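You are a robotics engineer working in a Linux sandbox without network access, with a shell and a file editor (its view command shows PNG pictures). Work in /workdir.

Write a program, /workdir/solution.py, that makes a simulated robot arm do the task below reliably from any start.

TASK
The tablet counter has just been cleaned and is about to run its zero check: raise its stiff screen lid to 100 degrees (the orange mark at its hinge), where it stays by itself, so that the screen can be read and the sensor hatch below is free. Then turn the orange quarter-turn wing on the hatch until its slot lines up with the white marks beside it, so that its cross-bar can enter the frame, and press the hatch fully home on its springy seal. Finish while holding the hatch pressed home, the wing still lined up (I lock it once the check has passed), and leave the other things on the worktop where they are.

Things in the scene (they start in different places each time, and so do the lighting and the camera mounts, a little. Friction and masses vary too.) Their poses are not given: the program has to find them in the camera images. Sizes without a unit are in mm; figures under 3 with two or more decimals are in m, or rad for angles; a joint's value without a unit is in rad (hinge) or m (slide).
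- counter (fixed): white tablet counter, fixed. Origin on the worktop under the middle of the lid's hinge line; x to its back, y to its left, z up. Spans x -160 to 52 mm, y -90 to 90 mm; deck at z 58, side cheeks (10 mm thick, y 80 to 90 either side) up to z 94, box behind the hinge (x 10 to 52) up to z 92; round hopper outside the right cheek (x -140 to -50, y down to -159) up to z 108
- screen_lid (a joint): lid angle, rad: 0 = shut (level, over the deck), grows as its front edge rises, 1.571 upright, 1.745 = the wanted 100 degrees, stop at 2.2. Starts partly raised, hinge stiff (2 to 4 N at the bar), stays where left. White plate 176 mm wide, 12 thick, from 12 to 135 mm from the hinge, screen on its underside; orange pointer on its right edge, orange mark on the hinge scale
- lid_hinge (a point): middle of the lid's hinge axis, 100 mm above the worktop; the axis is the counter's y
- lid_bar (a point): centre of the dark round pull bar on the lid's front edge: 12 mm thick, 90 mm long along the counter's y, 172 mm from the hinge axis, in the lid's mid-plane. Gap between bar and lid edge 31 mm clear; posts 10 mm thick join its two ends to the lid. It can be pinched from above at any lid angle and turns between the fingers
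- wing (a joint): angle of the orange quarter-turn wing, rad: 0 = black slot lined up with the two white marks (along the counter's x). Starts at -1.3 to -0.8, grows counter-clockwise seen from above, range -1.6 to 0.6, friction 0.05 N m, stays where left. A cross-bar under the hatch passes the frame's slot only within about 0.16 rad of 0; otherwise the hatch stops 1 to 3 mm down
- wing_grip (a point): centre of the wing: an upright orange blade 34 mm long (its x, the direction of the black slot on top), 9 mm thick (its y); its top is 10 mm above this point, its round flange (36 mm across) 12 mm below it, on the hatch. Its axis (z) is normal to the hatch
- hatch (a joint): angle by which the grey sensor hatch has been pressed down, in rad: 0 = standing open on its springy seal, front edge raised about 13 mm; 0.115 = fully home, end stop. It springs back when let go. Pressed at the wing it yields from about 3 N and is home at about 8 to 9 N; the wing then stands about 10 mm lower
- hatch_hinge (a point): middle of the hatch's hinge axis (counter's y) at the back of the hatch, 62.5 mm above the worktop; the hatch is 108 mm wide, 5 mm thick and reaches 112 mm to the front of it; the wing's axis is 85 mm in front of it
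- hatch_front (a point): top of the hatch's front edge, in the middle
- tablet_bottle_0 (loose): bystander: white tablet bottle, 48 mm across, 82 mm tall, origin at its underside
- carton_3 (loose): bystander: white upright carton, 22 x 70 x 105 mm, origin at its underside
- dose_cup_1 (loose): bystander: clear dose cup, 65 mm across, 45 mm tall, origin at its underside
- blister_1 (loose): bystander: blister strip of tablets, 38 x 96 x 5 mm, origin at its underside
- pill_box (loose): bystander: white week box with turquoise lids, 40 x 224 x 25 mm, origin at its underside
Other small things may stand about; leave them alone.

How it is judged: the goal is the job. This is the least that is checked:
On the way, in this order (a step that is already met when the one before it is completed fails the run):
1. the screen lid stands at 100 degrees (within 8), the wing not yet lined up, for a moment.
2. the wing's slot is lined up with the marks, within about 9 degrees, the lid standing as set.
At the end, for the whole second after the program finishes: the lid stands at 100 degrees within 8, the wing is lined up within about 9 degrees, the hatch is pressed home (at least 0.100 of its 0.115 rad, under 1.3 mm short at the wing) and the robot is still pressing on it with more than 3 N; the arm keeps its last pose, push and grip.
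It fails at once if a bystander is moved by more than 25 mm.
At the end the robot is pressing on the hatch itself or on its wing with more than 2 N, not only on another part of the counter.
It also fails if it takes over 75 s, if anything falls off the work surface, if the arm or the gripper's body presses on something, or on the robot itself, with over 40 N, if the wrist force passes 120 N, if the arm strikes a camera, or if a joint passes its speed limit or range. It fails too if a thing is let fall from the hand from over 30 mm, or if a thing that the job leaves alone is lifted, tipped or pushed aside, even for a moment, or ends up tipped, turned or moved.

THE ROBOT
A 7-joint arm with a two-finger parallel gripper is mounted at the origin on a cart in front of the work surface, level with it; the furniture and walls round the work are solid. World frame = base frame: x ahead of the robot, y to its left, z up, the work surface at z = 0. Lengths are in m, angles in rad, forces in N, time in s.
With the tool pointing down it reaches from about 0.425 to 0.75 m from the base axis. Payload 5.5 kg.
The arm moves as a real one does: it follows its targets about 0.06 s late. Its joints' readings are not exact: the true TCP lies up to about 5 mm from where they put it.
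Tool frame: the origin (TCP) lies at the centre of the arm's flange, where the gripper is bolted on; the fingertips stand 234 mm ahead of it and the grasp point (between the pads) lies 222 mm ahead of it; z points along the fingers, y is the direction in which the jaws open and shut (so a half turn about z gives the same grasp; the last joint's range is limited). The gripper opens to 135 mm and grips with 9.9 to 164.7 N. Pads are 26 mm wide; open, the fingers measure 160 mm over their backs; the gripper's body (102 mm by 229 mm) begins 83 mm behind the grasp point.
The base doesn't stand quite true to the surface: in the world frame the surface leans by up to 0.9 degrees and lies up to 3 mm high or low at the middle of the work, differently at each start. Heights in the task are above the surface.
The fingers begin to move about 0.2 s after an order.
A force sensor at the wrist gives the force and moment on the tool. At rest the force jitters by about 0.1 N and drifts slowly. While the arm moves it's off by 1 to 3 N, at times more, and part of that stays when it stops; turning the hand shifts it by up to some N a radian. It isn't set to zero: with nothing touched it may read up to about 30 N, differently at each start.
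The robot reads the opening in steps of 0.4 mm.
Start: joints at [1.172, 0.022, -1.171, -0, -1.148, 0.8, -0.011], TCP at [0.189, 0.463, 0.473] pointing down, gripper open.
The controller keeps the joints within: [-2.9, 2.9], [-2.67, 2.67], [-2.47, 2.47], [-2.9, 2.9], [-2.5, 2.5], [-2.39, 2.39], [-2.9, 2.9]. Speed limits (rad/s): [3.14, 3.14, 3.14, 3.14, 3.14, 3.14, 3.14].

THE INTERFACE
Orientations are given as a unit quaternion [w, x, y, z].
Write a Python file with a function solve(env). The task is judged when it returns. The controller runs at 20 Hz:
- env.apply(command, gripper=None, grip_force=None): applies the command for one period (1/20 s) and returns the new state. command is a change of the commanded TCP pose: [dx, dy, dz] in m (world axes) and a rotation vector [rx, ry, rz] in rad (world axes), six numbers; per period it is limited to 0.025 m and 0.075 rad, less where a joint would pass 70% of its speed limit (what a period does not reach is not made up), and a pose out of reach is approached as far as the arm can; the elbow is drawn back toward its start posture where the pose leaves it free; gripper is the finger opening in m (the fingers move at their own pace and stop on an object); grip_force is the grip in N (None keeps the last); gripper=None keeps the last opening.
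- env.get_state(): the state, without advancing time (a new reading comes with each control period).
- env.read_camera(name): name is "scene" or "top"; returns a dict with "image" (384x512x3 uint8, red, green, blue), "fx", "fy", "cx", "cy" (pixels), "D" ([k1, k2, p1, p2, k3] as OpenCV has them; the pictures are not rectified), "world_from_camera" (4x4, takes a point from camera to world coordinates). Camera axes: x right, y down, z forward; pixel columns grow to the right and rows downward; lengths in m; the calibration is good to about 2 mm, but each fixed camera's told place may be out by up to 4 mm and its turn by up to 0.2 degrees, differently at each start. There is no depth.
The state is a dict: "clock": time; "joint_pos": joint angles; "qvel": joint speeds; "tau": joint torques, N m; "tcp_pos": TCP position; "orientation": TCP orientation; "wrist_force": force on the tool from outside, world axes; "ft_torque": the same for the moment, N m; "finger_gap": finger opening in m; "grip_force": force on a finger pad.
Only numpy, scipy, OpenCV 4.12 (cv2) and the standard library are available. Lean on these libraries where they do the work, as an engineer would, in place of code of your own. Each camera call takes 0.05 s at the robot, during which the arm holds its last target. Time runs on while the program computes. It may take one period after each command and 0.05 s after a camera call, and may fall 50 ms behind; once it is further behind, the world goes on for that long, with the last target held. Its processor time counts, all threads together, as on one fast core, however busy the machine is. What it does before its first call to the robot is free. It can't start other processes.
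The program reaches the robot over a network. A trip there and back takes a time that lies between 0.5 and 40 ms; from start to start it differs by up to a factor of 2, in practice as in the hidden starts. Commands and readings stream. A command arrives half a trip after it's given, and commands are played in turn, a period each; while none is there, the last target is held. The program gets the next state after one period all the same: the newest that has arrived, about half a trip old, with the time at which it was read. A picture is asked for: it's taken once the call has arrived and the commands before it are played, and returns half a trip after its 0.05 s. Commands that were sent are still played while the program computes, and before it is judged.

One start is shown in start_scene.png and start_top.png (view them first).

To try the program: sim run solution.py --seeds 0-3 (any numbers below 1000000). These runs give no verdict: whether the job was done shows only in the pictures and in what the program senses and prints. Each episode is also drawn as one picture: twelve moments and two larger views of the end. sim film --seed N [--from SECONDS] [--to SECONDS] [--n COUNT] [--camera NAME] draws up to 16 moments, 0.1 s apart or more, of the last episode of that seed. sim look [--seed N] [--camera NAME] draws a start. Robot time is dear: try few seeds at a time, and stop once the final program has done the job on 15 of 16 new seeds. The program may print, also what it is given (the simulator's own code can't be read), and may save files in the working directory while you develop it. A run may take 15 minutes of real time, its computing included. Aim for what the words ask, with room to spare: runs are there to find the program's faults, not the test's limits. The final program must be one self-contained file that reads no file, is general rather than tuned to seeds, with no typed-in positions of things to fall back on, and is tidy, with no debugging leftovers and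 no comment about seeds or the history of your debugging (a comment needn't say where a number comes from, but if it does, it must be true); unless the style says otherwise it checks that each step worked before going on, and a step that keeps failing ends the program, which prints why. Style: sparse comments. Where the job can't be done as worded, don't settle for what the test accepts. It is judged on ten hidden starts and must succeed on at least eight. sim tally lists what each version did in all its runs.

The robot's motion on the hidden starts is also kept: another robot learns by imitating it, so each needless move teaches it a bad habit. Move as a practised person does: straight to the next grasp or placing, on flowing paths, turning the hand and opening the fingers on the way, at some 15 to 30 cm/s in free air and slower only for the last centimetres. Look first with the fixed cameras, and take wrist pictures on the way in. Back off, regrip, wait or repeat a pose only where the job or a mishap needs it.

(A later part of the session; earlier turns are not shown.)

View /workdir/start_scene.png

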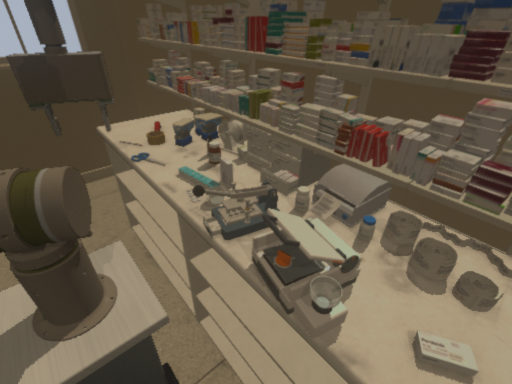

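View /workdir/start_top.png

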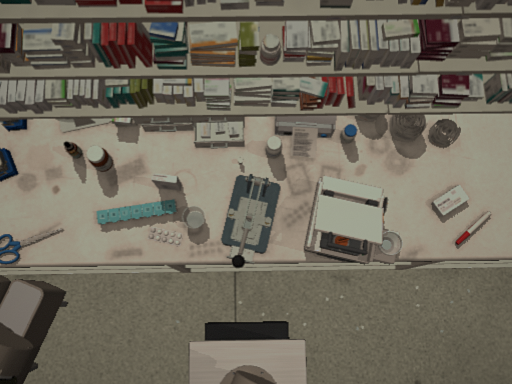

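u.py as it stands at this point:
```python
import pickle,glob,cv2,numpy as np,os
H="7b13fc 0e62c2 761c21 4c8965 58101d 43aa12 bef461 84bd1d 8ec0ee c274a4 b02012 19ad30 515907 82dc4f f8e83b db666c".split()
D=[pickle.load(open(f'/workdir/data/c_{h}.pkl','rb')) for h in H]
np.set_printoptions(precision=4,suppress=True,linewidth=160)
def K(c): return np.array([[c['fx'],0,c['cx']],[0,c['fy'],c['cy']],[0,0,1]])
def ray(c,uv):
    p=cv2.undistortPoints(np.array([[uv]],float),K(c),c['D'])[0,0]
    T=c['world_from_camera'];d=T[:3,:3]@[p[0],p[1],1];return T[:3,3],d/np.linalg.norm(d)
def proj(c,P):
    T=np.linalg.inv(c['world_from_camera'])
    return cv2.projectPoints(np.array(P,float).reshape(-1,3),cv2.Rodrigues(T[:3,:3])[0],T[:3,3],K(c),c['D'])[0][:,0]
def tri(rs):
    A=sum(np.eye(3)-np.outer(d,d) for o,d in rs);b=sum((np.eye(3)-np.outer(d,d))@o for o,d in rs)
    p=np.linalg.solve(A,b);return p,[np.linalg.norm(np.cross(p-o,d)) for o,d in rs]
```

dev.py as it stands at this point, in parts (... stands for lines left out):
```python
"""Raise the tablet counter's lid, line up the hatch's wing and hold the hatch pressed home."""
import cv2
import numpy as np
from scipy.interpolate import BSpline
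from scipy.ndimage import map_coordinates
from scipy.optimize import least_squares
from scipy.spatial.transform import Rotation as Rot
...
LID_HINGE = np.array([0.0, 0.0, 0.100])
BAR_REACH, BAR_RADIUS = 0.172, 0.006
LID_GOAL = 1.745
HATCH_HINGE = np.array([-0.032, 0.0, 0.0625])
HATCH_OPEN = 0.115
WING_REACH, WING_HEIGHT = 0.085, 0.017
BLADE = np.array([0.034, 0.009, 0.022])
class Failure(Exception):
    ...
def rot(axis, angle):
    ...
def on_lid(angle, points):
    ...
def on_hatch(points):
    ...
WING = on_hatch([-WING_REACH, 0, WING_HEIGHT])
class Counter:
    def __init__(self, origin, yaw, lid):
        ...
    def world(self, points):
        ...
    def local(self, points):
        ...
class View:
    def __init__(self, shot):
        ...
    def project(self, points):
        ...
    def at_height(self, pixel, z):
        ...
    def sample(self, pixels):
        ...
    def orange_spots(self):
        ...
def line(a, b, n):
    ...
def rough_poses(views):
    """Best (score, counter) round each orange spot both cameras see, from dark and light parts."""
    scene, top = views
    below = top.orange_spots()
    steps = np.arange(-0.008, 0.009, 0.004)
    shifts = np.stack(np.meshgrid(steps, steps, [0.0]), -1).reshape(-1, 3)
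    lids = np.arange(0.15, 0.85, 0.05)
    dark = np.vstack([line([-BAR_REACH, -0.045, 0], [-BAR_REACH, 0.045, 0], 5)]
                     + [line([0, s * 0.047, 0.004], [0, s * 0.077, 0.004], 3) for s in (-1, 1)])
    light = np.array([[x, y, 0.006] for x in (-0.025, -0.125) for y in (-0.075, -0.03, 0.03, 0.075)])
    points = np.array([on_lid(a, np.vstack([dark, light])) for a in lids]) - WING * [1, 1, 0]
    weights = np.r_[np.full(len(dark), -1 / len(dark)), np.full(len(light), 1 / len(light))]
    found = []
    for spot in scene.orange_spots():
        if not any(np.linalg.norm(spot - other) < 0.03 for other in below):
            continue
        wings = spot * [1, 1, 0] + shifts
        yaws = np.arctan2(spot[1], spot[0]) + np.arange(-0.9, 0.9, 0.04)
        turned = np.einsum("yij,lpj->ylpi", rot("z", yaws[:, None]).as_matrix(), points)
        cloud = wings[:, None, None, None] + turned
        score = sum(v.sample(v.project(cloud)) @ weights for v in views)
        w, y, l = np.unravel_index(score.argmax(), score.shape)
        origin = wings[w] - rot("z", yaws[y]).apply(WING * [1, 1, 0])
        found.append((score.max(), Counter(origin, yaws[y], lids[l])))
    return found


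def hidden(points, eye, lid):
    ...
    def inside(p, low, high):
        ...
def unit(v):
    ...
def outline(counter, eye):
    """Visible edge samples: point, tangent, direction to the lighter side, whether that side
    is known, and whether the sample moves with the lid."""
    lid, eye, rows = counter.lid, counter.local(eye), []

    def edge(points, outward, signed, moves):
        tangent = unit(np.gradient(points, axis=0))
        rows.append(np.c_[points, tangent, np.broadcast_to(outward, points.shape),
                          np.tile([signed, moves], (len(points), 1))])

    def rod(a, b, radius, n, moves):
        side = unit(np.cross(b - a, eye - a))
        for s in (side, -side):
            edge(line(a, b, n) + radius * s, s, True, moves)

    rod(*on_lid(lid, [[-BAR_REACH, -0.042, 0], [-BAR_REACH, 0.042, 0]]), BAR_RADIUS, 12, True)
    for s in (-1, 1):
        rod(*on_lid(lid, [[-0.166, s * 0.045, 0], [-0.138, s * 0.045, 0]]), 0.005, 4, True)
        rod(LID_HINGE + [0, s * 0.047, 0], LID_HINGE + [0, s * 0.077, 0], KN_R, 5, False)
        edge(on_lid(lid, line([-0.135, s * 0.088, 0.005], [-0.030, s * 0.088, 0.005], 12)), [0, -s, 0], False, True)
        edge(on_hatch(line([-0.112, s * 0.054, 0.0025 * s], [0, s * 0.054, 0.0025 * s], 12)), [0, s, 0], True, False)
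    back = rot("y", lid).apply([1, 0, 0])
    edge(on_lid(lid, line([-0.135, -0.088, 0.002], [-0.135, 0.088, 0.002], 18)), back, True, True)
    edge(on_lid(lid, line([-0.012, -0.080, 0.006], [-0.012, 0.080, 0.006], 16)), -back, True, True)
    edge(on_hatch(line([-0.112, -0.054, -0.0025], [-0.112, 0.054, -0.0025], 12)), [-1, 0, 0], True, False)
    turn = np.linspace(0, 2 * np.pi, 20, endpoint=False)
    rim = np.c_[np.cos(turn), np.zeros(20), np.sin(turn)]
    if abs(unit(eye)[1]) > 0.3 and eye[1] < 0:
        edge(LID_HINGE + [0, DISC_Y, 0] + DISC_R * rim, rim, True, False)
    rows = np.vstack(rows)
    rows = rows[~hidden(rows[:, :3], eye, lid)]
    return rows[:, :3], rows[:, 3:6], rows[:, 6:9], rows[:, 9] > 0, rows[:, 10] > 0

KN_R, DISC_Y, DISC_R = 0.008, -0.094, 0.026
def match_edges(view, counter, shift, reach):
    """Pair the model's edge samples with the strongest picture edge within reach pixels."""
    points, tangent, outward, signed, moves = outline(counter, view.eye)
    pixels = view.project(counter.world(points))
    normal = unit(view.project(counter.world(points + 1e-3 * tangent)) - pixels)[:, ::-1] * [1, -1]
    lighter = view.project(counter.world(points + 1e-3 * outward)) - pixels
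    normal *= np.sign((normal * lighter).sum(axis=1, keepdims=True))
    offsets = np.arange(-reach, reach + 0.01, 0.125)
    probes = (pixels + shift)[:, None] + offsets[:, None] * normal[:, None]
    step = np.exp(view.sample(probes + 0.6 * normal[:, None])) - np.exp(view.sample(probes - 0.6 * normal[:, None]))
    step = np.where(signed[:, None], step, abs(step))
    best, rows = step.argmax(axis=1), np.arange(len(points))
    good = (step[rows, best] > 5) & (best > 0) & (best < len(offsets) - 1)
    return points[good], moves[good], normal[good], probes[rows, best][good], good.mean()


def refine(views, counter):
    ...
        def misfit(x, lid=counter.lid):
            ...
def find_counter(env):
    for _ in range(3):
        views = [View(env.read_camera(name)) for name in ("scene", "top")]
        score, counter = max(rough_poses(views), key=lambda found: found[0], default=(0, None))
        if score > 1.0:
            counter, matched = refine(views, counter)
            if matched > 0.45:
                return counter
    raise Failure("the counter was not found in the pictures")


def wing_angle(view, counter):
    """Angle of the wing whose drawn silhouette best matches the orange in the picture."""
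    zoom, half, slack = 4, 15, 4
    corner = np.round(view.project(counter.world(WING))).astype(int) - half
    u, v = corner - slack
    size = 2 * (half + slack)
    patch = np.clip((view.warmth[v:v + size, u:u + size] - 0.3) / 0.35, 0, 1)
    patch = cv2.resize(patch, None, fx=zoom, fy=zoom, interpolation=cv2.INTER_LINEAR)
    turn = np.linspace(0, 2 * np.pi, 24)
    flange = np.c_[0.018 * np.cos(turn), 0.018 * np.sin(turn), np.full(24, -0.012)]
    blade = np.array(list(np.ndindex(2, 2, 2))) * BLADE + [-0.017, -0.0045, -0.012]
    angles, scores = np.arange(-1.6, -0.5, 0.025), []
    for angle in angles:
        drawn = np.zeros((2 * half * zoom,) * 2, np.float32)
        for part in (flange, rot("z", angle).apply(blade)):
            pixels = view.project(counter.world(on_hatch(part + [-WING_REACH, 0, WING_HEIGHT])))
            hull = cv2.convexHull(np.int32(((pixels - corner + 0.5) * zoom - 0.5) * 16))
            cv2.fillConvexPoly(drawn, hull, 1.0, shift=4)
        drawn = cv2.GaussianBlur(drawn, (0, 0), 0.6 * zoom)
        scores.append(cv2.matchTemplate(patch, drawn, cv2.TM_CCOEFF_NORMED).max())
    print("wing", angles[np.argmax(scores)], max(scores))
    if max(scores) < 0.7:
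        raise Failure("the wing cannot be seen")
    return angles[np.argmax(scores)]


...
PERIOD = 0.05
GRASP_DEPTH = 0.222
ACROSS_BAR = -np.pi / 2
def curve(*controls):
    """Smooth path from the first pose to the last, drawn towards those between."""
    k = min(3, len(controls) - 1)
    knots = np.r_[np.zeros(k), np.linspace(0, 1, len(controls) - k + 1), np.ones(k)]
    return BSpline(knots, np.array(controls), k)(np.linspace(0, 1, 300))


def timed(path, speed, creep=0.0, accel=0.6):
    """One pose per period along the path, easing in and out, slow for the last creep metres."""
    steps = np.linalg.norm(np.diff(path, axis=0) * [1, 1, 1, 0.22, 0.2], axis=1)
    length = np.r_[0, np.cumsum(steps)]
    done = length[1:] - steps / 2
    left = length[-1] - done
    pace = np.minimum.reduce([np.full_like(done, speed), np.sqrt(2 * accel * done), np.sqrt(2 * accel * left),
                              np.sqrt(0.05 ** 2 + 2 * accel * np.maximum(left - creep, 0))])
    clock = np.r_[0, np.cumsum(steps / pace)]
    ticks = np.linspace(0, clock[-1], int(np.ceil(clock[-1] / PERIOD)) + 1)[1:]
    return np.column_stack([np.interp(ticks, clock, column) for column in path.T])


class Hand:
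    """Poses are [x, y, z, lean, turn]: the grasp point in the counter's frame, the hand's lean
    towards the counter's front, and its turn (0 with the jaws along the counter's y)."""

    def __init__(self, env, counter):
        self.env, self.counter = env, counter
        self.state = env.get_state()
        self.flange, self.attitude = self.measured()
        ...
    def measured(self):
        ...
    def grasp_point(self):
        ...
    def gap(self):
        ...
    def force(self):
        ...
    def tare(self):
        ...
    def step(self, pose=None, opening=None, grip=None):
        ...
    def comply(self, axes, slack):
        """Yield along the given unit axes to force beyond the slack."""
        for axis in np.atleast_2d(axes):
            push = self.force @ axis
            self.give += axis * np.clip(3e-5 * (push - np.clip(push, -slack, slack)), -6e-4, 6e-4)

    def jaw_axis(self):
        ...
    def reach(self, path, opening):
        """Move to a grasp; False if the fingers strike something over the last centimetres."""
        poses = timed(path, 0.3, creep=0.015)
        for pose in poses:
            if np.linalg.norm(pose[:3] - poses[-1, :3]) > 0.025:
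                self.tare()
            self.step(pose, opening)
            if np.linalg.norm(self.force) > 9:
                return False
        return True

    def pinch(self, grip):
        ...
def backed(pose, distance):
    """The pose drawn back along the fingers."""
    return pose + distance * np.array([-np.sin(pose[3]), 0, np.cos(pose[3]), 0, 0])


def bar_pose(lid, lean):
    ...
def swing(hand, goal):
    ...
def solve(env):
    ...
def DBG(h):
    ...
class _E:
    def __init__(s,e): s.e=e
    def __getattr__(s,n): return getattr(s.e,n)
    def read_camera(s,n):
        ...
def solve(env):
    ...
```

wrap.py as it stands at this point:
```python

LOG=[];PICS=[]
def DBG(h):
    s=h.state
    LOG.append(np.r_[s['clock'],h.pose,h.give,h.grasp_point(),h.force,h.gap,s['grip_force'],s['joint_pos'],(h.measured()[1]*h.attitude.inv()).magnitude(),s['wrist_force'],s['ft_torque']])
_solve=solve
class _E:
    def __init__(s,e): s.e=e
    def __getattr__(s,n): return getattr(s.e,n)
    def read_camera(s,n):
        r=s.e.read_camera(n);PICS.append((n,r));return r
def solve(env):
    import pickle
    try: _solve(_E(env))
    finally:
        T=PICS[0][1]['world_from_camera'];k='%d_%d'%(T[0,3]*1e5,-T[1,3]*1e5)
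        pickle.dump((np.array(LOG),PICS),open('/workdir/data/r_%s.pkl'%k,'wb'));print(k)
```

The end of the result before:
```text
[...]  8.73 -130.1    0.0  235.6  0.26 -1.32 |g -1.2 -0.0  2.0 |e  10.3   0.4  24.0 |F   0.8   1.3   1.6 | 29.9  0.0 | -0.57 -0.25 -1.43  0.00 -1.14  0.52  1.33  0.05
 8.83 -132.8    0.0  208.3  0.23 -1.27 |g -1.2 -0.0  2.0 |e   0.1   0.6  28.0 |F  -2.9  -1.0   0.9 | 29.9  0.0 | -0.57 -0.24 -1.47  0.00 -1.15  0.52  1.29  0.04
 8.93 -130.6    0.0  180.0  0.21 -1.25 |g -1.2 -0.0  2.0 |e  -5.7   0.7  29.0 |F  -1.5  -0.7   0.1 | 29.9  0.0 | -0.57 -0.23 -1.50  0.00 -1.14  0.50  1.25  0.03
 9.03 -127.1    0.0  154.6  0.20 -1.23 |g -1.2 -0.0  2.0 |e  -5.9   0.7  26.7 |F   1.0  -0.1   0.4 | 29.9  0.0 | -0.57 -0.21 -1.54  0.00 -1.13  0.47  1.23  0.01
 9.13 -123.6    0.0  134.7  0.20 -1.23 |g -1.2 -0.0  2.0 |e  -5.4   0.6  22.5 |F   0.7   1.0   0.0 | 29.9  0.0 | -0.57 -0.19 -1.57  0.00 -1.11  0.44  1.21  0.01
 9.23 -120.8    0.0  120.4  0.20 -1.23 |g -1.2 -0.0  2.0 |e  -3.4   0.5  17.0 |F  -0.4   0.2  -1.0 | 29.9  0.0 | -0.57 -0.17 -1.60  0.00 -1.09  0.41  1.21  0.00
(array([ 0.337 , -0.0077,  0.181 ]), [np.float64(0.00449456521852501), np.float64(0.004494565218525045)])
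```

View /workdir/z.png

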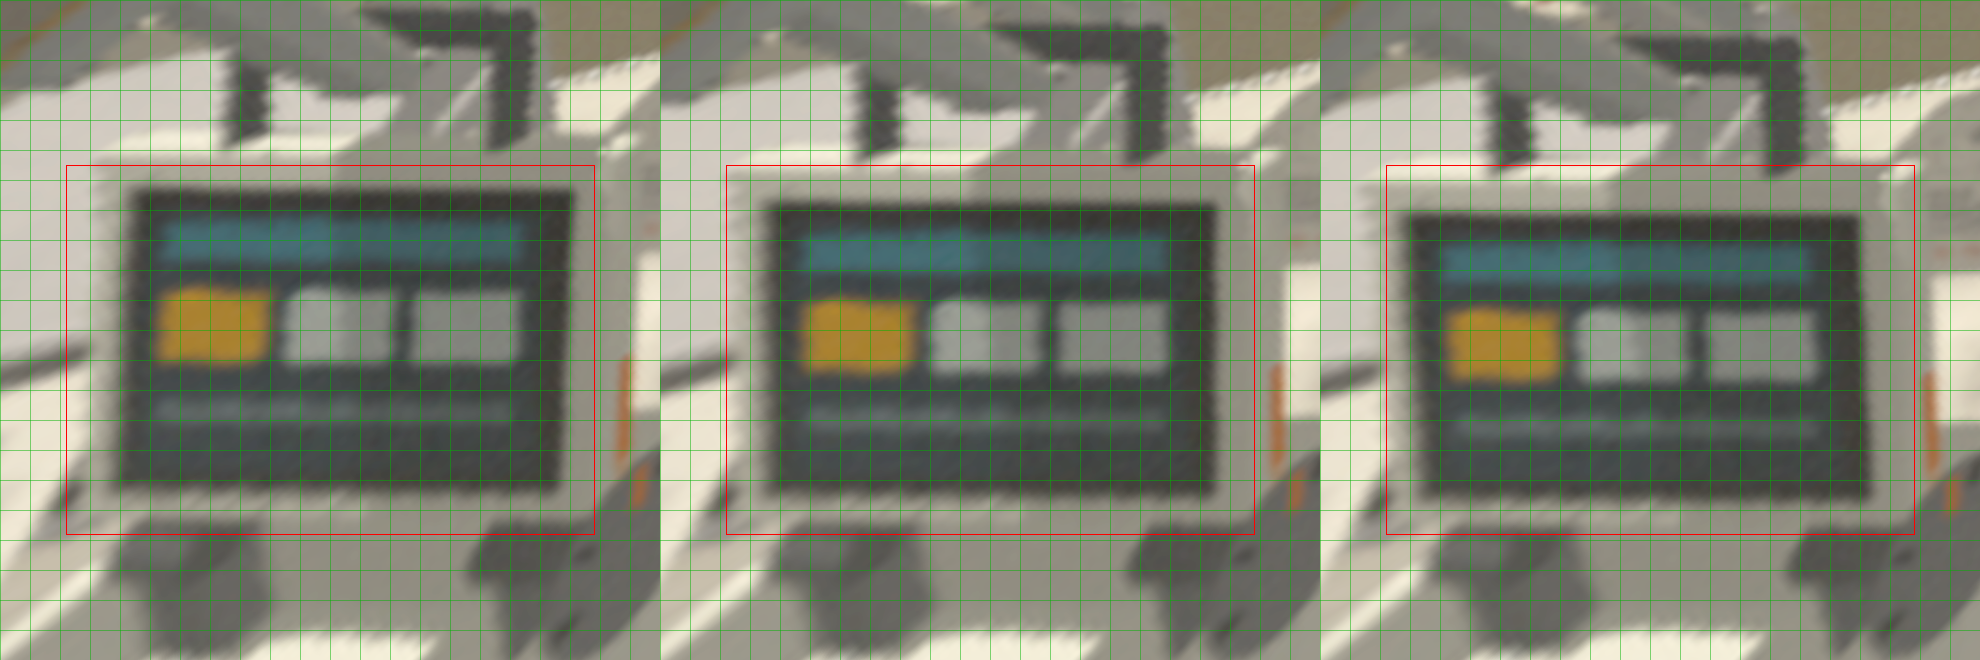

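```bash
cd /workdir; cat > solution.py <<'E'
"""Raise the tablet counter's lid, line up the hatch's wing and hold the hatch pressed home."""
import cv2
import numpy as np
from scipy.interpolate import BSpline
from scipy.ndimage import map_coordinates
from scipy.optimize import least_squares
from scipy.spatial.transform import Rotation as Rot

# The counter, in its own frame (m, rad).
LID_HINGE = np.array([0.0, 0.0, 0.100])
LID_GOAL = 1.745
BAR_REACH, BAR_RADIUS = 0.172, 0.006
HATCH_HINGE = np.array([-0.032, 0.0, 0.0625])
HATCH_OPEN = 0.115
WING_ON_HATCH = np.array([-0.085, 0.0, 0.017])
WING_THICKNESS = 0.009

PERIOD = 0.05
GRASP_DEPTH = 0.222
BAR_OPENING, WING_OPENING = 0.031, 0.034
LIGHT_GRIP, FIRM_GRIP = 12.0, 50.0
SHELF_LEAN = 0.5  # keeps the gripper's body clear of the shelves behind the counter
LID_LEAN = 0.16  # keeps it clear of the raised lid
PRESS_FORCE = 16.0
SIDESTEPS = (0.0, -0.005, 0.005)  # along the jaws, one for each try at a grasp


class Failure(Exception):
    pass


def rot(axes, angles):
    return Rot.from_euler(axes, angles)


def unit(v):
    return v / np.linalg.norm(v, axis=-1, keepdims=True)


def line(a, b, n):
    return np.linspace(a, b, n + 2)[1:-1]


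def on_lid(angle, points):
    """Counter coordinates of points given from the hinge of the shut lid."""
    return LID_HINGE + rot("y", angle).apply(points)


def on_hatch(points):
    """Counter coordinates, hatch open, of points given from the hinge of the level hatch."""
    return HATCH_HINGE + rot("y", HATCH_OPEN).apply(points)


WING = on_hatch(WING_ON_HATCH)


class Counter:
    def __init__(self, origin, yaw, lid):
        self.origin, self.yaw, self.lid = np.array(origin), yaw, lid
        self.rot = rot("z", yaw)

    def world(self, points):
        return self.origin + self.rot.apply(points)

    def local(self, points):
        return self.rot.inv().apply(points - self.origin)


# ---------------------------------------------------------------- vision

class View:
    def __init__(self, shot):
        self.K = np.array([[shot["fx"], 0, shot["cx"]], [0, shot["fy"], shot["cy"]], [0, 0, 1]])
        pose = np.asarray(shot["world_from_camera"])
        self.R, self.eye = pose[:3, :3], pose[:3, 3]
        rgb = cv2.undistort(shot["image"], self.K, np.asarray(shot["D"], float)).astype(np.float32) + 4
        r, g, b = cv2.split(rgb)
        self.grey = cv2.GaussianBlur((r + g + b) / 3, (0, 0), 0.6)
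        self.warmth = (r - b) / (r + b)
        self.orange = (r > 1.4 * g) & (g > 1.15 * b) & (r > 50)

    def project(self, points):
        p = (points - self.eye) @ self.R @ self.K.T
        return p[..., :2] / p[..., 2:]

    def at_height(self, pixel, z):
        ray = self.R @ np.linalg.solve(self.K, [*pixel, 1.0])
        return self.eye + ray * (z - self.eye[2]) / ray[2]

    def orange_spots(self):
        """Where each orange patch would be if it were the wing."""
        _, _, stats, centres = cv2.connectedComponentsWithStats(self.orange.astype(np.uint8))
        return [self.at_height(centre, WING[2] - 0.006)
                for centre in centres[1:][stats[1:, cv2.CC_STAT_AREA] >= 8]]


def sample(image, pixels):
    return map_coordinates(image, [pixels[..., 1], pixels[..., 0]], order=1, mode="nearest")


def rough_poses(views):
    """Best (score, counter) round each orange spot both cameras see: dark bar and knuckles, light lid."""
    scene, top = views
    seen_from_top = top.orange_spots()
    steps = np.arange(-0.008, 0.009, 0.004)
    shifts = np.stack(np.meshgrid(steps, steps, [0.0]), -1).reshape(-1, 3)
    lids = np.arange(0.15, 0.85, 0.05)
    dark = np.vstack([line([-BAR_REACH, -0.045, 0], [-BAR_REACH, 0.045, 0], 5)]
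                     + [line([0, s * 0.047, 0.004], [0, s * 0.077, 0.004], 3) for s in (-1, 1)])
    light = np.array([[x, y, 0.006] for x in (-0.025, -0.125) for y in (-0.075, -0.03, 0.03, 0.075)])
    weights = np.r_[np.full(len(dark), -1 / len(dark)), np.full(len(light), 1 / len(light))]
    under_wing = WING * [1, 1, 0]
    points = np.array([on_lid(lid, np.vstack([dark, light])) for lid in lids]) - under_wing
    for spot in scene.orange_spots():
        if not any(np.linalg.norm(spot - other) < 0.03 for other in seen_from_top):
            continue
        places = spot * [1, 1, 0] + shifts
        yaws = np.arctan2(spot[1], spot[0]) + np.arange(-0.9, 0.9, 0.04)
        turned = np.einsum("yij,lpj->ylpi", rot("z", yaws[:, None]).as_matrix(), points)
        cloud = places[:, None, None, None] + turned
        score = sum(np.log(sample(view.grey, view.project(cloud))) @ weights for view in views)
        place, yaw, lid = np.unravel_index(score.argmax(), score.shape)
        origin = places[place] - rot("z", yaws[yaw]).apply(under_wing)
        yield score.max(), Counter(origin, yaws[yaw], lids[lid])


def hidden(points, eye, lid):
    """Which points the lid, its bar, the right cheek or the hopper hide from the eye."""
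    rays = points[:, None] + np.arange(0.004, 0.2, 0.003)[:, None] * unit(eye - points)[:, None]
    lid_rays = (rays - LID_HINGE) @ rot("y", lid).as_matrix()

    def cross_box(p, low, high):
        return ((p > low) & (p < high)).all(axis=2).any(axis=1)

    return (cross_box(lid_rays, [-0.134, -0.087, -0.005], [-0.013, 0.087, 0.005])
            | cross_box(lid_rays, [-0.176, -0.049, -0.004], [-0.168, 0.049, 0.004])
            | cross_box(rays, [-0.160, -0.090, 0], [0.052, -0.080, 0.094])
            | cross_box(rays, [-0.140, -0.159, 0], [-0.050, -0.090, 0.108]))


def outline(counter, eye):
    """Visible edge samples: point, tangent, direction to the lighter side, whether that side
    is certain, and whether the sample moves with the lid."""
    lid, eye, rows = counter.lid, counter.local(eye), []

    def edge(points, lighter, certain=True, moves=False):
        rows.append(np.c_[points, unit(np.gradient(points, axis=0)), np.broadcast_to(lighter, points.shape),
                          np.tile([certain, moves], (len(points), 1))])

    def rod(a, b, radius, n, moves):
        side = unit(np.cross(b - a, eye - a))
        for s in (side, -side):
            edge(line(a, b, n) + radius * s, s, moves=moves)

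    rod(*on_lid(lid, [[-BAR_REACH, -0.042, 0], [-BAR_REACH, 0.042, 0]]), BAR_RADIUS, 12, True)
    for s in (-1, 1):  # posts, knuckles, sides of the lid and of the hatch
        rod(*on_lid(lid, [[-0.166, s * 0.045, 0], [-0.138, s * 0.045, 0]]), 0.005, 4, True)
        rod(LID_HINGE + [0, s * 0.047, 0], LID_HINGE + [0, s * 0.077, 0], 0.008, 5, False)
        edge(on_lid(lid, line([-0.135, s * 0.088, 0.005], [-0.030, s * 0.088, 0.005], 12)), [0, -s, 0],
             certain=False, moves=True)
        edge(on_hatch(line([-0.112, s * 0.054, s * 0.0025], [0, s * 0.054, s * 0.0025], 12)), [0, s, 0])
    back = rot("y", lid).apply([1, 0, 0])
    edge(on_lid(lid, line([-0.135, -0.088, 0.002], [-0.135, 0.088, 0.002], 18)), back, moves=True)
    edge(on_lid(lid, line([-0.012, -0.080, 0.006], [-0.012, 0.080, 0.006], 16)), -back, moves=True)
    edge(on_hatch(line([-0.112, -0.054, -0.0025], [-0.112, 0.054, -0.0025], 12)), [-1, 0, 0])
    if unit(eye)[1] < -0.3:  # the round hinge scale
        rim = rot("y", np.linspace(0, 2 * np.pi, 20, endpoint=False)[:, None]).apply([1, 0, 0])
        edge(LID_HINGE + [0, -0.094, 0] + 0.026 * rim, rim)
    rows = np.vstack(rows)
    rows = rows[~hidden(rows[:, :3], eye, lid)]
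    return rows[:, :3], rows[:, 3:6], rows[:, 6:9], rows[:, 9] > 0, rows[:, 10] > 0


def match_edges(view, counter, shift, reach):
    """Pair the model's edge samples with the strongest picture edge within reach pixels."""
    points, tangent, lighter, certain, moves = outline(counter, view.eye)
    pixels, along, across = (view.project(counter.world(points + 1e-3 * d)) for d in (0, tangent, lighter))
    normal = unit(along - pixels)[:, ::-1] * [1, -1]
    normal *= np.sign((normal * (across - pixels)).sum(axis=1, keepdims=True))
    offsets = np.arange(-reach, reach + 0.01, 0.125)
    probes = (pixels + shift)[:, None] + offsets[:, None] * normal[:, None]
    step = sample(view.grey, probes + 0.6 * normal[:, None]) - sample(view.grey, probes - 0.6 * normal[:, None])
    step = np.where(certain[:, None], step, abs(step))
    best, rows = step.argmax(axis=1), np.arange(len(points))
    good = (step[rows, best] > 5) & (best > 0) & (best < len(offsets) - 1)
    return points[good], moves[good], normal[good], probes[rows, best][good], good.mean()


def refine(views, counter):
    """Fit pose and lid angle to the edges, letting each picture shift a little for its camera's error."""
    def misfit(x, matches, lid):
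        trial, errors = Counter(x[:3], x[3], x[4]), []
        for view, shift, (points, moves, normal, seen, _) in zip(views, x[5:].reshape(2, 2), matches):
            points = np.where(moves[:, None], on_lid(trial.lid - lid, points - LID_HINGE), points)
            errors.append(((view.project(trial.world(points)) + shift - seen) * normal).sum(axis=1))
        errors = np.concatenate(errors)
        return np.r_[errors / (1 + (errors / 0.5) ** 2) ** 0.3, 0.8 * x[5:], 0.8 * x[2] / 0.004]

    x = np.r_[counter.origin, counter.yaw, counter.lid, np.zeros(4)]
    for reach in (3.5, 2.5, 2.0, 1.5):
        matches = [match_edges(view, counter, shift, reach) for view, shift in zip(views, x[5:].reshape(2, 2))]
        x = least_squares(misfit, x, args=(matches, counter.lid), x_scale="jac", max_nfev=8).x
        counter = Counter(x[:3], x[3], x[4])
    return counter, min(match[-1] for match in matches)


def find_counter(env):
    for _ in range(3):
        views = [View(env.read_camera(name)) for name in ("scene", "top")]
        score, counter = max(rough_poses(views), key=lambda found: found[0], default=(0, None))
        if score > 1.0:
            counter, matched = refine(views, counter)
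            if matched > 0.4:
                return counter
    raise Failure("the counter was not found in the pictures")


def raised_lid_angle(view, counter):
    """Lid angle from the border of its dark screen, or None if the screen is not seen."""
    def border(margin):
        x, y = -0.1225 - margin, 0.075 + margin
        return np.vstack([line([x, -0.07, -0.006], [x, 0.07, -0.006], 20)]
                         + [line([-0.12, s * y, -0.006], [-0.05, s * y, -0.006], 10) for s in (-1, 1)])

    def brightness(lid, points):
        return np.log(sample(view.grey, view.project(counter.world(on_lid(lid, points))))).mean()

    lids, outside, inside = np.arange(1.2, 2.2, 0.01), border(0.002), border(-0.002)
    contrast = [brightness(lid, outside) - brightness(lid, inside) for lid in lids]
    return lids[np.argmax(contrast)] if max(contrast) > 0.3 else None


def wing_angle(view, counter):
    """Wing angle from the far top edge of its blade, where the orange ends against the hatch."""
    along, across = np.meshgrid(np.linspace(-0.012, 0.012, 13), np.arange(-0.004, 0.016, 0.0005))
    grid = np.c_[along.ravel(), across.ravel(), np.full(along.size, 0.010)]
    angles, contrast = np.arange(-1.4, 0.3, 0.02), []
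    for angle in angles:
        pixels = view.project(counter.world(on_hatch(WING_ON_HATCH + rot("z", angle).apply(grid))))
        profile = sample(view.warmth, pixels).reshape(along.shape).mean(axis=1)
        contrast.append((profile[:-6] - profile[6:]).max())
    if max(contrast) < 0.08:
        raise Failure("the wing cannot be seen")
    return angles[np.argmax(contrast)]


# ---------------------------------------------------------------- motion

def curve(*controls):
    """Smooth path from the first pose to the last, drawn towards those between."""
    k = min(3, len(controls) - 1)
    knots = np.r_[np.zeros(k), np.linspace(0, 1, len(controls) - k + 1), np.ones(k)]
    return BSpline(knots, np.array(controls), k)(np.linspace(0, 1, 300))


def timed(path, speed, creep=0.0, accel=0.6):
    """One pose per period along the path, easing in and out, slow for the last creep metres."""
    steps = np.linalg.norm(np.diff(path, axis=0) * [1, 1, 1, 0.22, 0.2], axis=1)
    done = np.cumsum(steps) - steps / 2
    left = steps.sum() - done
    pace = np.minimum(np.sqrt(2 * accel * np.minimum(done, left)),
                      np.sqrt(0.05 ** 2 + 2 * accel * np.maximum(left - creep, 0))).clip(1e-6, speed)
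    clock = np.r_[0, np.cumsum(steps / pace)]
    ticks = np.linspace(0, clock[-1], int(np.ceil(clock[-1] / PERIOD)) + 1)[1:]
    return np.column_stack([np.interp(ticks, clock, column) for column in path.T])


def backed(pose, distance):
    """The pose drawn back along the fingers."""
    return pose + distance * np.array([-np.sin(pose[3]), 0, np.cos(pose[3]), 0, 0])


def sidestepped(pose, distance):
    return pose + distance * np.array([-np.sin(pose[4]), np.cos(pose[4]), 0, 0, 0])


class Hand:
    """Poses are [x, y, z, lean, turn]: the grasp point in the counter's frame, the hand's lean
    towards the counter's front, and its turn (0 with the jaws along the counter's y)."""

    def __init__(self, env, counter):
        self.env, self.counter = env, counter
        self.state = env.get_state()
        self.flange, self.attitude = self.measured()
        jaws = self.attitude.apply([0, 1, 0])
        self.pose = np.r_[self.grasp_point(), 0, np.arctan2(-jaws[0], jaws[1]) - counter.yaw]
        self.give = np.zeros(3)  # how far the hand has yielded from the poses asked for
        self.tare()

    def measured(self):
        return np.array(self.state["tcp_pos"]), Rot.from_quat(self.state["orientation"], scalar_first=True)

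    def grasp_point(self):
        flange, attitude = self.measured()
        return self.counter.local(flange + attitude.apply([0, 0, GRASP_DEPTH]))

    @property
    def gap(self):
        return self.state["finger_gap"]

    @property
    def force(self):
        return self.counter.rot.inv().apply(self.state["wrist_force"] - self.bias)

    def tare(self):
        self.bias = np.array(self.state["wrist_force"])

    def step(self, pose=None, opening=None, grip=None):
        if pose is not None:
            self.pose = np.array(pose)
        attitude = self.counter.rot * rot("YZY", [-self.pose[3], self.pose[4], np.pi])
        flange = self.counter.world(self.pose[:3] + self.give) - attitude.apply([0, 0, GRASP_DEPTH])
        command = np.r_[flange - self.flange, (attitude * self.attitude.inv()).as_rotvec()]
        command /= max(1, np.linalg.norm(command[:3]) / 0.024, np.linalg.norm(command[3:]) / 0.074)
        self.flange = self.flange + command[:3]
        self.attitude = Rot.from_rotvec(command[3:]) * self.attitude
        self.state = self.env.apply(command, gripper=opening, grip_force=grip)

    def hold(self, periods):
        for _ in range(periods):
            self.step()

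    def comply(self, axes, slack):
        """Yield along the given unit axes to force beyond the slack."""
        for axis in axes:
            push = self.force @ axis
            self.give += axis * np.clip(3e-5 * (push - np.clip(push, -slack, slack)), -6e-4, 6e-4)

    def forget_give(self):
        self.pose[:3] += self.give
        self.give = np.zeros(3)

    def reach(self, path, opening):
        """Move to a grasp; False if the fingers strike something over the last centimetres."""
        poses = timed(path, 0.3, creep=0.015)
        for pose in poses:
            if np.linalg.norm(pose[:3] - poses[-1, :3]) > 0.025:
                self.tare()
            self.step(pose, opening)
            if np.linalg.norm(self.force) > 9:
                return False
        return True

    def pinch(self, thickness):
        """Close gently, the hand centring itself on the part; True if the part is held."""
        jaws = (self.counter.rot.inv() * self.attitude).apply([0, 1, 0])
        opening, gaps = self.gap, []
        for tick in range(40):
            opening = max(opening - 0.004, 0.0)
            self.step(opening=opening, grip=LIGHT_GRIP)
            if tick == 3:  # the arm has settled and the fingers have not yet touched
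                self.tare()
            elif tick > 3:
                self.comply([jaws], 2.0)
            gaps.append(self.gap)
            if opening == 0 and tick > 6 and gaps[-3] - gaps[-1] < 5e-4 and abs(self.force @ jaws) < 6:
                break
        return self.holds(thickness)

    def holds(self, thickness):
        return -0.002 < self.gap - thickness < 0.004

    def release(self, opening):
        for _ in range(20):
            self.step(opening=opening, grip=LIGHT_GRIP)
            if self.gap > min(opening - 0.003, 0.018):
                break
        self.forget_give()

    def back_off(self, opening):
        self.release(opening)
        for pose in timed(curve(self.pose, backed(self.pose, 0.06)), 0.2):
            self.step(pose)


# ---------------------------------------------------------------- the job

def bar_pose(lid, lean):
    return backed(np.r_[on_lid(lid, [-BAR_REACH, 0, 0]), lean, -np.pi / 2], -0.004)


def wing_pose(angle, lean):
    return backed(np.r_[WING, lean, angle], 0.007) + [0.001, 0, 0, 0, 0]


def swing(hand, goal):
    """Path round the robot's base, high above the worktop, then down on the goal."""
    counter, over = hand.counter, backed(goal, 0.08)
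    a, b = (complex(*counter.world(pose[:3])[:2]) for pose in (hand.pose, over))
    controls = [hand.pose]
    for share in (0.2, 0.45, 0.75):
        spot = 1.04 * a * (b / a) ** share
        xy = counter.local(np.array([spot.real, spot.imag, 0]))[:2]
        angles = (hand.pose + share * (goal - hand.pose))[3:]
        controls.append(np.r_[xy, max(hand.pose[2], over[2]), angles])
    return curve(*controls, over, backed(goal, 0.045), goal)


def grasp_bar(hand):
    for attempt, sidestep in enumerate(SIDESTEPS):
        goal = sidestepped(bar_pose(hand.counter.lid, 0), sidestep)
        path = curve(hand.pose, backed(goal, 0.04), goal) if attempt else swing(hand, goal)
        if hand.reach(path, BAR_OPENING) and hand.pinch(2 * BAR_RADIUS):
            hand.give += hand.pose[:3] - bar_pose(hand.counter.lid, 0)[:3]
            hand.pose = bar_pose(hand.counter.lid, 0)
            return
        print("missed the lid's bar")
        hand.back_off(BAR_OPENING)
    raise Failure("the lid's bar could not be grasped")


def swing_lid(hand, start, end):
    shares = np.linspace(0, 1, 200)
    leans = hand.pose[3] + (SHELF_LEAN - hand.pose[3]) * shares ** 1.5
    path = np.array([bar_pose(start + share * (end - start), lean) for share, lean in zip(shares, leans)])
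    for pose in timed(path, 0.15):
        hand.step(pose)
        hand.comply([unit(pose[:3] - LID_HINGE), np.array([0.0, 1.0, 0.0])], 3.0)
        if np.linalg.norm(hand.force) > 50:
            raise Failure("the lid is jammed")
    hand.hold(2)


def raise_lid(hand):
    """Returns the picture that shows the lid standing at its mark."""
    grasp_bar(hand)
    start, end = hand.counter.lid, LID_GOAL
    for _ in range(3):
        swing_lid(hand, start, end)
        view = View(hand.env.read_camera("scene"))
        seen = raised_lid_angle(view, hand.counter)
        if seen is not None and abs(seen - LID_GOAL) < 0.07:
            return view
        if not hand.holds(2 * BAR_RADIUS):
            raise Failure("the lid's bar slipped from the fingers")
        if seen is None:
            raise Failure("the raised screen cannot be seen")
        print(f"the lid stands at {np.degrees(seen):.0f} degrees, correcting")
        start, end = end, end + np.clip(LID_GOAL - seen, -0.2, 0.2)
    raise Failure("the lid does not come to its mark")


def bar_to_wing(start, goal):
    """Path off the bar along the fingers, forward clear of the lid, and down on the wing."""
    out = backed(start, 0.05)
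    clear = np.r_[goal[0] - 0.015, goal[1], out[2] - 0.02, (start[3:] + 2 * goal[3:]) / 3]
    return curve(start, backed(start, 0.025), out, clear, backed(goal, 0.09), backed(goal, 0.04), goal)


def turn_wing(hand):
    for pose in timed(curve(hand.pose, wing_pose(0, 0)), 0.2):
        hand.step(pose)
        hand.comply(np.eye(3), 4.0)
        if np.linalg.norm(hand.force) > 50:
            return False
    return hand.holds(WING_THICKNESS)


def press_hatch(hand, open_height):
    """Push the wing down to a hard stop; True if that is the hatch's home and the push stays on."""
    down = np.array([-0.25, 0, -1, 0, 0])  # the wing's way round the hatch's hinge
    for _ in range(80):
        if hand.force[2] < PRESS_FORCE:
            sunk = open_height - hand.grasp_point()[2]
            hand.step(hand.pose + down * (0.001 if sunk < 0.005 else 0.0004), grip=FIRM_GRIP)
            hand.comply(np.eye(3)[:2], 4.0)
        else:
            hand.hold(5)
            if hand.force[2] > PRESS_FORCE - 1:
                sunk = open_height - hand.grasp_point()[2]
                return sunk > 0.006 and abs(hand.gap - WING_THICKNESS) < 0.0012
    return False


def close_hatch(hand, view):
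    for attempt, sidestep in enumerate(SIDESTEPS):
        angle = wing_angle(view, hand.counter)
        goal = sidestepped(wing_pose(angle, LID_LEAN), sidestep)
        if attempt:
            path = curve(hand.pose, backed(goal, 0.04), goal)
        else:
            hand.release(WING_OPENING)
            path = bar_to_wing(hand.pose, goal)
        if hand.reach(path, WING_OPENING) and hand.pinch(WING_THICKNESS):
            open_height = hand.grasp_point()[2]
            if turn_wing(hand) and press_hatch(hand, open_height):
                return
            print("the hatch did not go home")
        else:
            print("missed the wing")
        hand.back_off(WING_OPENING)
        view = View(hand.env.read_camera("scene"))
    raise Failure("the wing could not be lined up and the hatch pressed home")


def solve(env):
    try:
        hand = Hand(env, find_counter(env))
        close_hatch(hand, raise_lid(hand))
        print("lid raised, wing lined up, hatch held home")
    except Failure as failure:
        print("stopped:", failure)
E
python3 - <<'E'
s=open('wrap.py').read()
s+='''
_st=Hand.step
def _step(self,*a,**k):
    _st(self,*a,**k);DBG(self)
Hand.step=_step
def _tr(name,owner=None):
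    f=getattr(owner,name) if owner else globals()[name]
    def g(*a,**k):
        n=len(LOG);r=f(*a,**k);L=np.array(LOG[n:])
        v=r if not isinstance(r,Counter) else (r.origin.round(4),round(r.yaw,3),round(r.lid,3))
        if len(L): print('%-12s %s t=%.2f-%.2f Fmax=%.1f Fend=%s gap=%.1f at=%s'%(name,v,L[0,0],L[-1,0],np.linalg.norm(L[:,12:15],axis=1).max(),L[-1,12:15].round(1),L[-1,15]*1e3,(L[-1,9:12]*1e3).round(1)))
        else: print(name,v)
        return r
    setattr(owner,name,g) if owner else globals().__setitem__(name,g)
for n in 'find_counter raised_lid_angle wing_angle swing_lid turn_wing press_hatch'.split(): _tr(n)
for n in 'reach pinch'.split(): _tr(n,Hand)
'''
s=s.replace("try: _solve(_E(env))","try:\n        e=_E(env);_solve(e);e.read_camera('scene')")
open('wrap.py','w').write(s)
E
cat > t8.py <<'E'
from u import *
from solution import *
def cloud(p,op):
    A=rot("YZY",[-p[3],p[4],np.pi]);g=lambda *a:np.stack(np.meshgrid(*a),-1).reshape(-1,3)
    body=g(np.linspace(-.051,.051,5),np.linspace(-.1145,.1145,9),np.linspace(-.083,-.2,8))
    f=g([-.013,0,.013],[-op/2-.0125,-op/2,op/2,op/2+.0125],np.linspace(.012,-.08,30))
    return p[:3]+A.apply(body),p[:3]+A.apply(f)
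def dist(P,lid):
    q=(P-LID_HINGE)@rot('y',lid).as_matrix()
    plate=np.linalg.norm(np.maximum(np.maximum([-.135,-.088,-.007]-q,q-[-.012,.088,.006]),0),axis=1)
    bar=np.linalg.norm(q-np.c_[0*q[:,0]-.172,q[:,1].clip(-.05,.05),0*q[:,0]],axis=1)-.006
    return plate.min(),bar.min()
for a in(-1.3,-1.05,-.8):
    g=wing_pose(a,LID_LEAN);path=np.vstack([bar_to_wing(bar_pose(1.745,.5),g),curve(g,wing_pose(0,0))])
    print(a,(np.min([np.r_[dist(cloud(p,.034)[0],1.745),dist(cloud(p,.034)[1],1.745)] for p in path],0)*1e3).round(1))
for i,(d,f) in enumerate(zip(D,pickle.load(open('fit.pkl','rb')))):
    class E:
        read_camera=lambda s,n:d[n]
    c=find_counter(E());B=c.world(cloud(bar_pose(1.745,.5),.03)[0])
    print(i,((c.origin-f[0])*1e3).round(1),round(wing_angle(View(d['scene']),c),2),'body max x',B[B[:,0].argmax()].round(3))
E
python3 t8.py; cat solution.py wrap.py > dev.py; sim run dev.py --seeds 0-3
```

```text
-1.3 [10.7 34.7  8.6 10.6]
-1.05 [14.4 39.   8.6 10.6]
-0.8 [21.3 45.7  8.6 10.6]
0 [-0.   0.   0.1] -0.98 body max x [ 0.662 -0.347  0.394]
1 [-0.   0.2  0.5] -1.0 body max x [ 0.653 -0.234  0.393]
2 [0.1 0.  0. ] -0.88 body max x [ 0.638 -0.337  0.39 ]
3 [-0.2 -0.1  0.2] -0.64 body max x [ 0.624 -0.331  0.392]
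4 [0.1 0.1 0.1] -1.12 body max x [ 0.677 -0.314  0.398]
5 [ 0.1  0.3 -0.1] -0.96 body max x [ 0.67  -0.278  0.391]
6 [ 0.4 -0.1 -0.3] -0.98 body max x [ 0.657 -0.322  0.398]
7 [ 0.6  0.1 -0.7] -0.86 body max x [ 0.66  -0.27   0.391]
8 [ 0.  -0.   0.1] -1.12 body max x [ 0.638 -0.236  0.398]
9 [ 0.2  0.1 -0.2] -0.84 body max x [ 0.677 -0.313  0.394]
10 [ 0.4  0.1 -0. ] -1.2 body max x [ 0.681 -0.345  0.396]
11 [ 0.7 -0.2 -0.3] -0.48 body max x [ 0.629 -0.315  0.391]
12 [-0.2  0.  -0.1] -1.3 body max x [ 0.64  -0.264  0.394]
13 [ 0.1  0.1 -0.3] -1.04 body max x [ 0.679 -0.27   0.391]
14 [-0.2 -0.1 -0.2] -1.04 body max x [ 0.671 -0.299  0.395]
15 [-0.   0.3  0. ] -1.16 body max x [ 0.663 -0.288  0.39 ]
seed 0: ran (14.39 s, 0.12 s of it while the program computed)
  peaks (forces smoothed over 0.04 s; joint_speed as a share of its limit): {'wrist_N': 25.8, 'joint_speed': 0.3}
  printed:
    find_counter (array([ 0.5564, -0.3422,  0.0009]), np.float64(-0.549), np.float64(0.528))
    reach        True t=0.30-4.70 Fmax=3.6 Fend=[-1.3  1.9 -0.9] gap=31.0 at=[-148.9    0.5  186. ]
    pinch        True t=4.75-5.30 Fmax=6.2 Fend=[ 0.5  1.9 -4.6] gap=11.8 at=[-1.471e+02 -1.000e-01  1.834e+02]
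    swing_lid    None t=5.35-7.25 Fmax=23.1 Fend=[-2.6  5.   0.8] gap=11.8 at=[ 29.2  -2.5 268. ]
    raised_lid_angle 1.7400000000000004
    wing_angle -0.8999999999999995
    reach        True t=7.67-9.62 Fmax=2.6 Fend=[0.9 1.  0. ] gap=33.9 at=[-114.9   -0.    99.9]
    pinch        True t=9.67-10.67 Fmax=21.5 Fend=[-3.6 10.6 16.5] gap=10.7 at=[-111.2    1.3   95.7]
    turn_wing    True t=10.72-11.92 Fmax=23.3 Fend=[4.5 7.7 3.5] gap=8.9 at=[-108.8    4.2   96. ]
    press_hatch  True t=11.97-13.02 Fmax=25.6 Fend=[ 2.6 -2.2 25.2] gap=8.9 at=[-111.3    4.6   87. ]
    lid raised, wing lined up, hatch held home
    7432_57709
seed 1: ran (14.12 s, 0.06 s of it while the program computed)
  peaks (forces smoothed over 0.04 s; joint_speed as a share of its limit): {'wrist_N': 27.37, 'joint_speed': 0.29}
  printed:
    find_counter (array([ 0.5516, -0.2633, -0.001 ]), np.float64(-0.219), np.float64(0.428))
    reach        True t=0.23-4.38 Fmax=2.8 Fend=[1.1 2.2 0.5] gap=31.0 at=[-156.6    0.6  170.7]
    pinch        True t=4.43-5.28 Fmax=19.5 Fend=[ 4.3 12.7 -5.5] gap=11.8 at=[-153.9   -0.8  168. ]
    swing_lid    None t=5.33-7.33 Fmax=24.9 Fend=[-3.1 -5.3 -0.2] gap=11.8 at=[ 31.7  -1.1 269.3]
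    raised_lid_angle 1.7500000000000004
    wing_angle -0.9599999999999995
    reach        True t=7.74-9.69 Fmax=2.6 Fend=[0.1 0.1 0.1] gap=33.9 at=[-114.8    0.    99.9]
    pinch        True t=9.74-10.39 Fmax=19.4 Fend=[1.3 3.3 0.2] gap=11.8 at=[-113.     1.1   96.6]
    turn_wing    True t=10.44-11.69 Fmax=30.4 Fend=[ 0.6 -0.9  3.9] gap=8.9 at=[-112.3    0.7   95.9]
    press_hatch  True t=11.74-12.74 Fmax=18.1 Fend=[ 1.7 -5.5 17.1] gap=8.9 at=[-114.5    0.8   87.8]
    lid raised, wing lined up, hatch held home
    9613_55444
seed 2: ran (14.29 s, 0.08 s of it while the program computed)
  peaks (forces smoothed over 0.04 s; joint_speed as a share of its limit): {'wrist_N': 27.37, 'joint_speed': 0.31}
  printed:
    find_counter (array([ 0.5324, -0.3358, -0.0034]), np.float64(-0.512), np.float64(0.49))
    reach        True t=0.25-4.65 Fmax=2.8 Fend=[ 1.4  1.8 -0.2] gap=31.0 at=[-152.1    0.5  180.3]
    pinch        True t=4.70-5.25 Fmax=17.6 Fend=[ 5.4  5.1 -4.8] gap=11.8 at=[-147.9    0.3  177.6]
    swing_lid    None t=5.30-7.25 Fmax=23.0 Fend=[-3.  -4.9  0.6] gap=11.8 at=[ 31.1  -2.4 269.2]
    raised_lid_angle 1.7000000000000004
    wing_angle -0.9599999999999995
    reach        True t=7.67-9.62 Fmax=2.8 Fend=[-0.1 -0.1 -0.5] gap=33.9 at=[-1.149e+02  1.000e-01  9.980e+01]
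    pinch        True t=9.67-10.47 Fmax=29.5 Fend=[ 0.4  5.  20.9] gap=11.1 at=[-110.3    2.6   95.6]
    turn_wing    True t=10.52-11.77 Fmax=23.5 Fend=[3.4 3.8 3.8] gap=8.9 at=[-108.9    3.    96.6]
    press_hatch  True t=11.82-12.92 Fmax=28.0 Fend=[ 0.9  2.9 27.7] gap=8.9 at=[-111.3    3.2   87.1]
    lid raised, wing lined up, hatch held home
    6874_58015
seed 3: ran (14.77 s, 0.06 s of it while the program computed)
  peaks (forces smoothed over 0.04 s; joint_speed as a share of its limit): {'wrist_N': 28.66, 'joint_speed': 0.29}
  printed:
    find_counter (array([ 0.5198, -0.3473, -0.0018]), np.float64(-0.353), np.float64(0.371))
    reach        True t=0.23-4.62 Fmax=2.9 Fend=[-0.5  1.7  0.1] gap=31.0 at=[-160.4    0.6  161.7]
    pinch        True t=4.67-5.62 Fmax=23.8 Fend=[ 5.  19.1 -4.9] gap=11.8 at=[-156.5   -0.4  159.1]
    swing_lid    None t=5.67-7.72 Fmax=30.9 Fend=[-2.3 -5.6  0.1] gap=11.8 at=[ 32.1  -0.5 270.5]
    raised_lid_angle 1.7200000000000004
    wing_angle -1.0399999999999996
    reach        True t=8.14-10.09 Fmax=2.4 Fend=[ 0.5  0.6 -0.9] gap=33.9 at=[-1.148e+02  1.000e-01  9.980e+01]
    pinch        True t=10.14-10.94 Fmax=30.2 Fend=[-0.   5.4 22.3] gap=10.0 at=[-109.3    2.9   95.8]
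    turn_wing    True t=10.99-12.34 Fmax=26.7 Fend=[4.9 6.7 3.1] gap=8.9 at=[-106.8    5.8   96.6]
    press_hatch  True t=12.39-13.39 Fmax=26.9 Fend=[ 1.4  5.2 26.1] gap=8.9 at=[-109.1    6.    87.8]
    lid raised, wing lined up, hatch held home
    7109_56568
seed 0 drawn, picture: /workdir/pics/film_21_0.png
seed 1 drawn, picture: /workdir/pics/film_21_1.png
seed 2 drawn, picture: /workdir/pics/film_21_2.png
seed 3 drawn, picture: /workdir/pics/film_21_3.png
4 run
```

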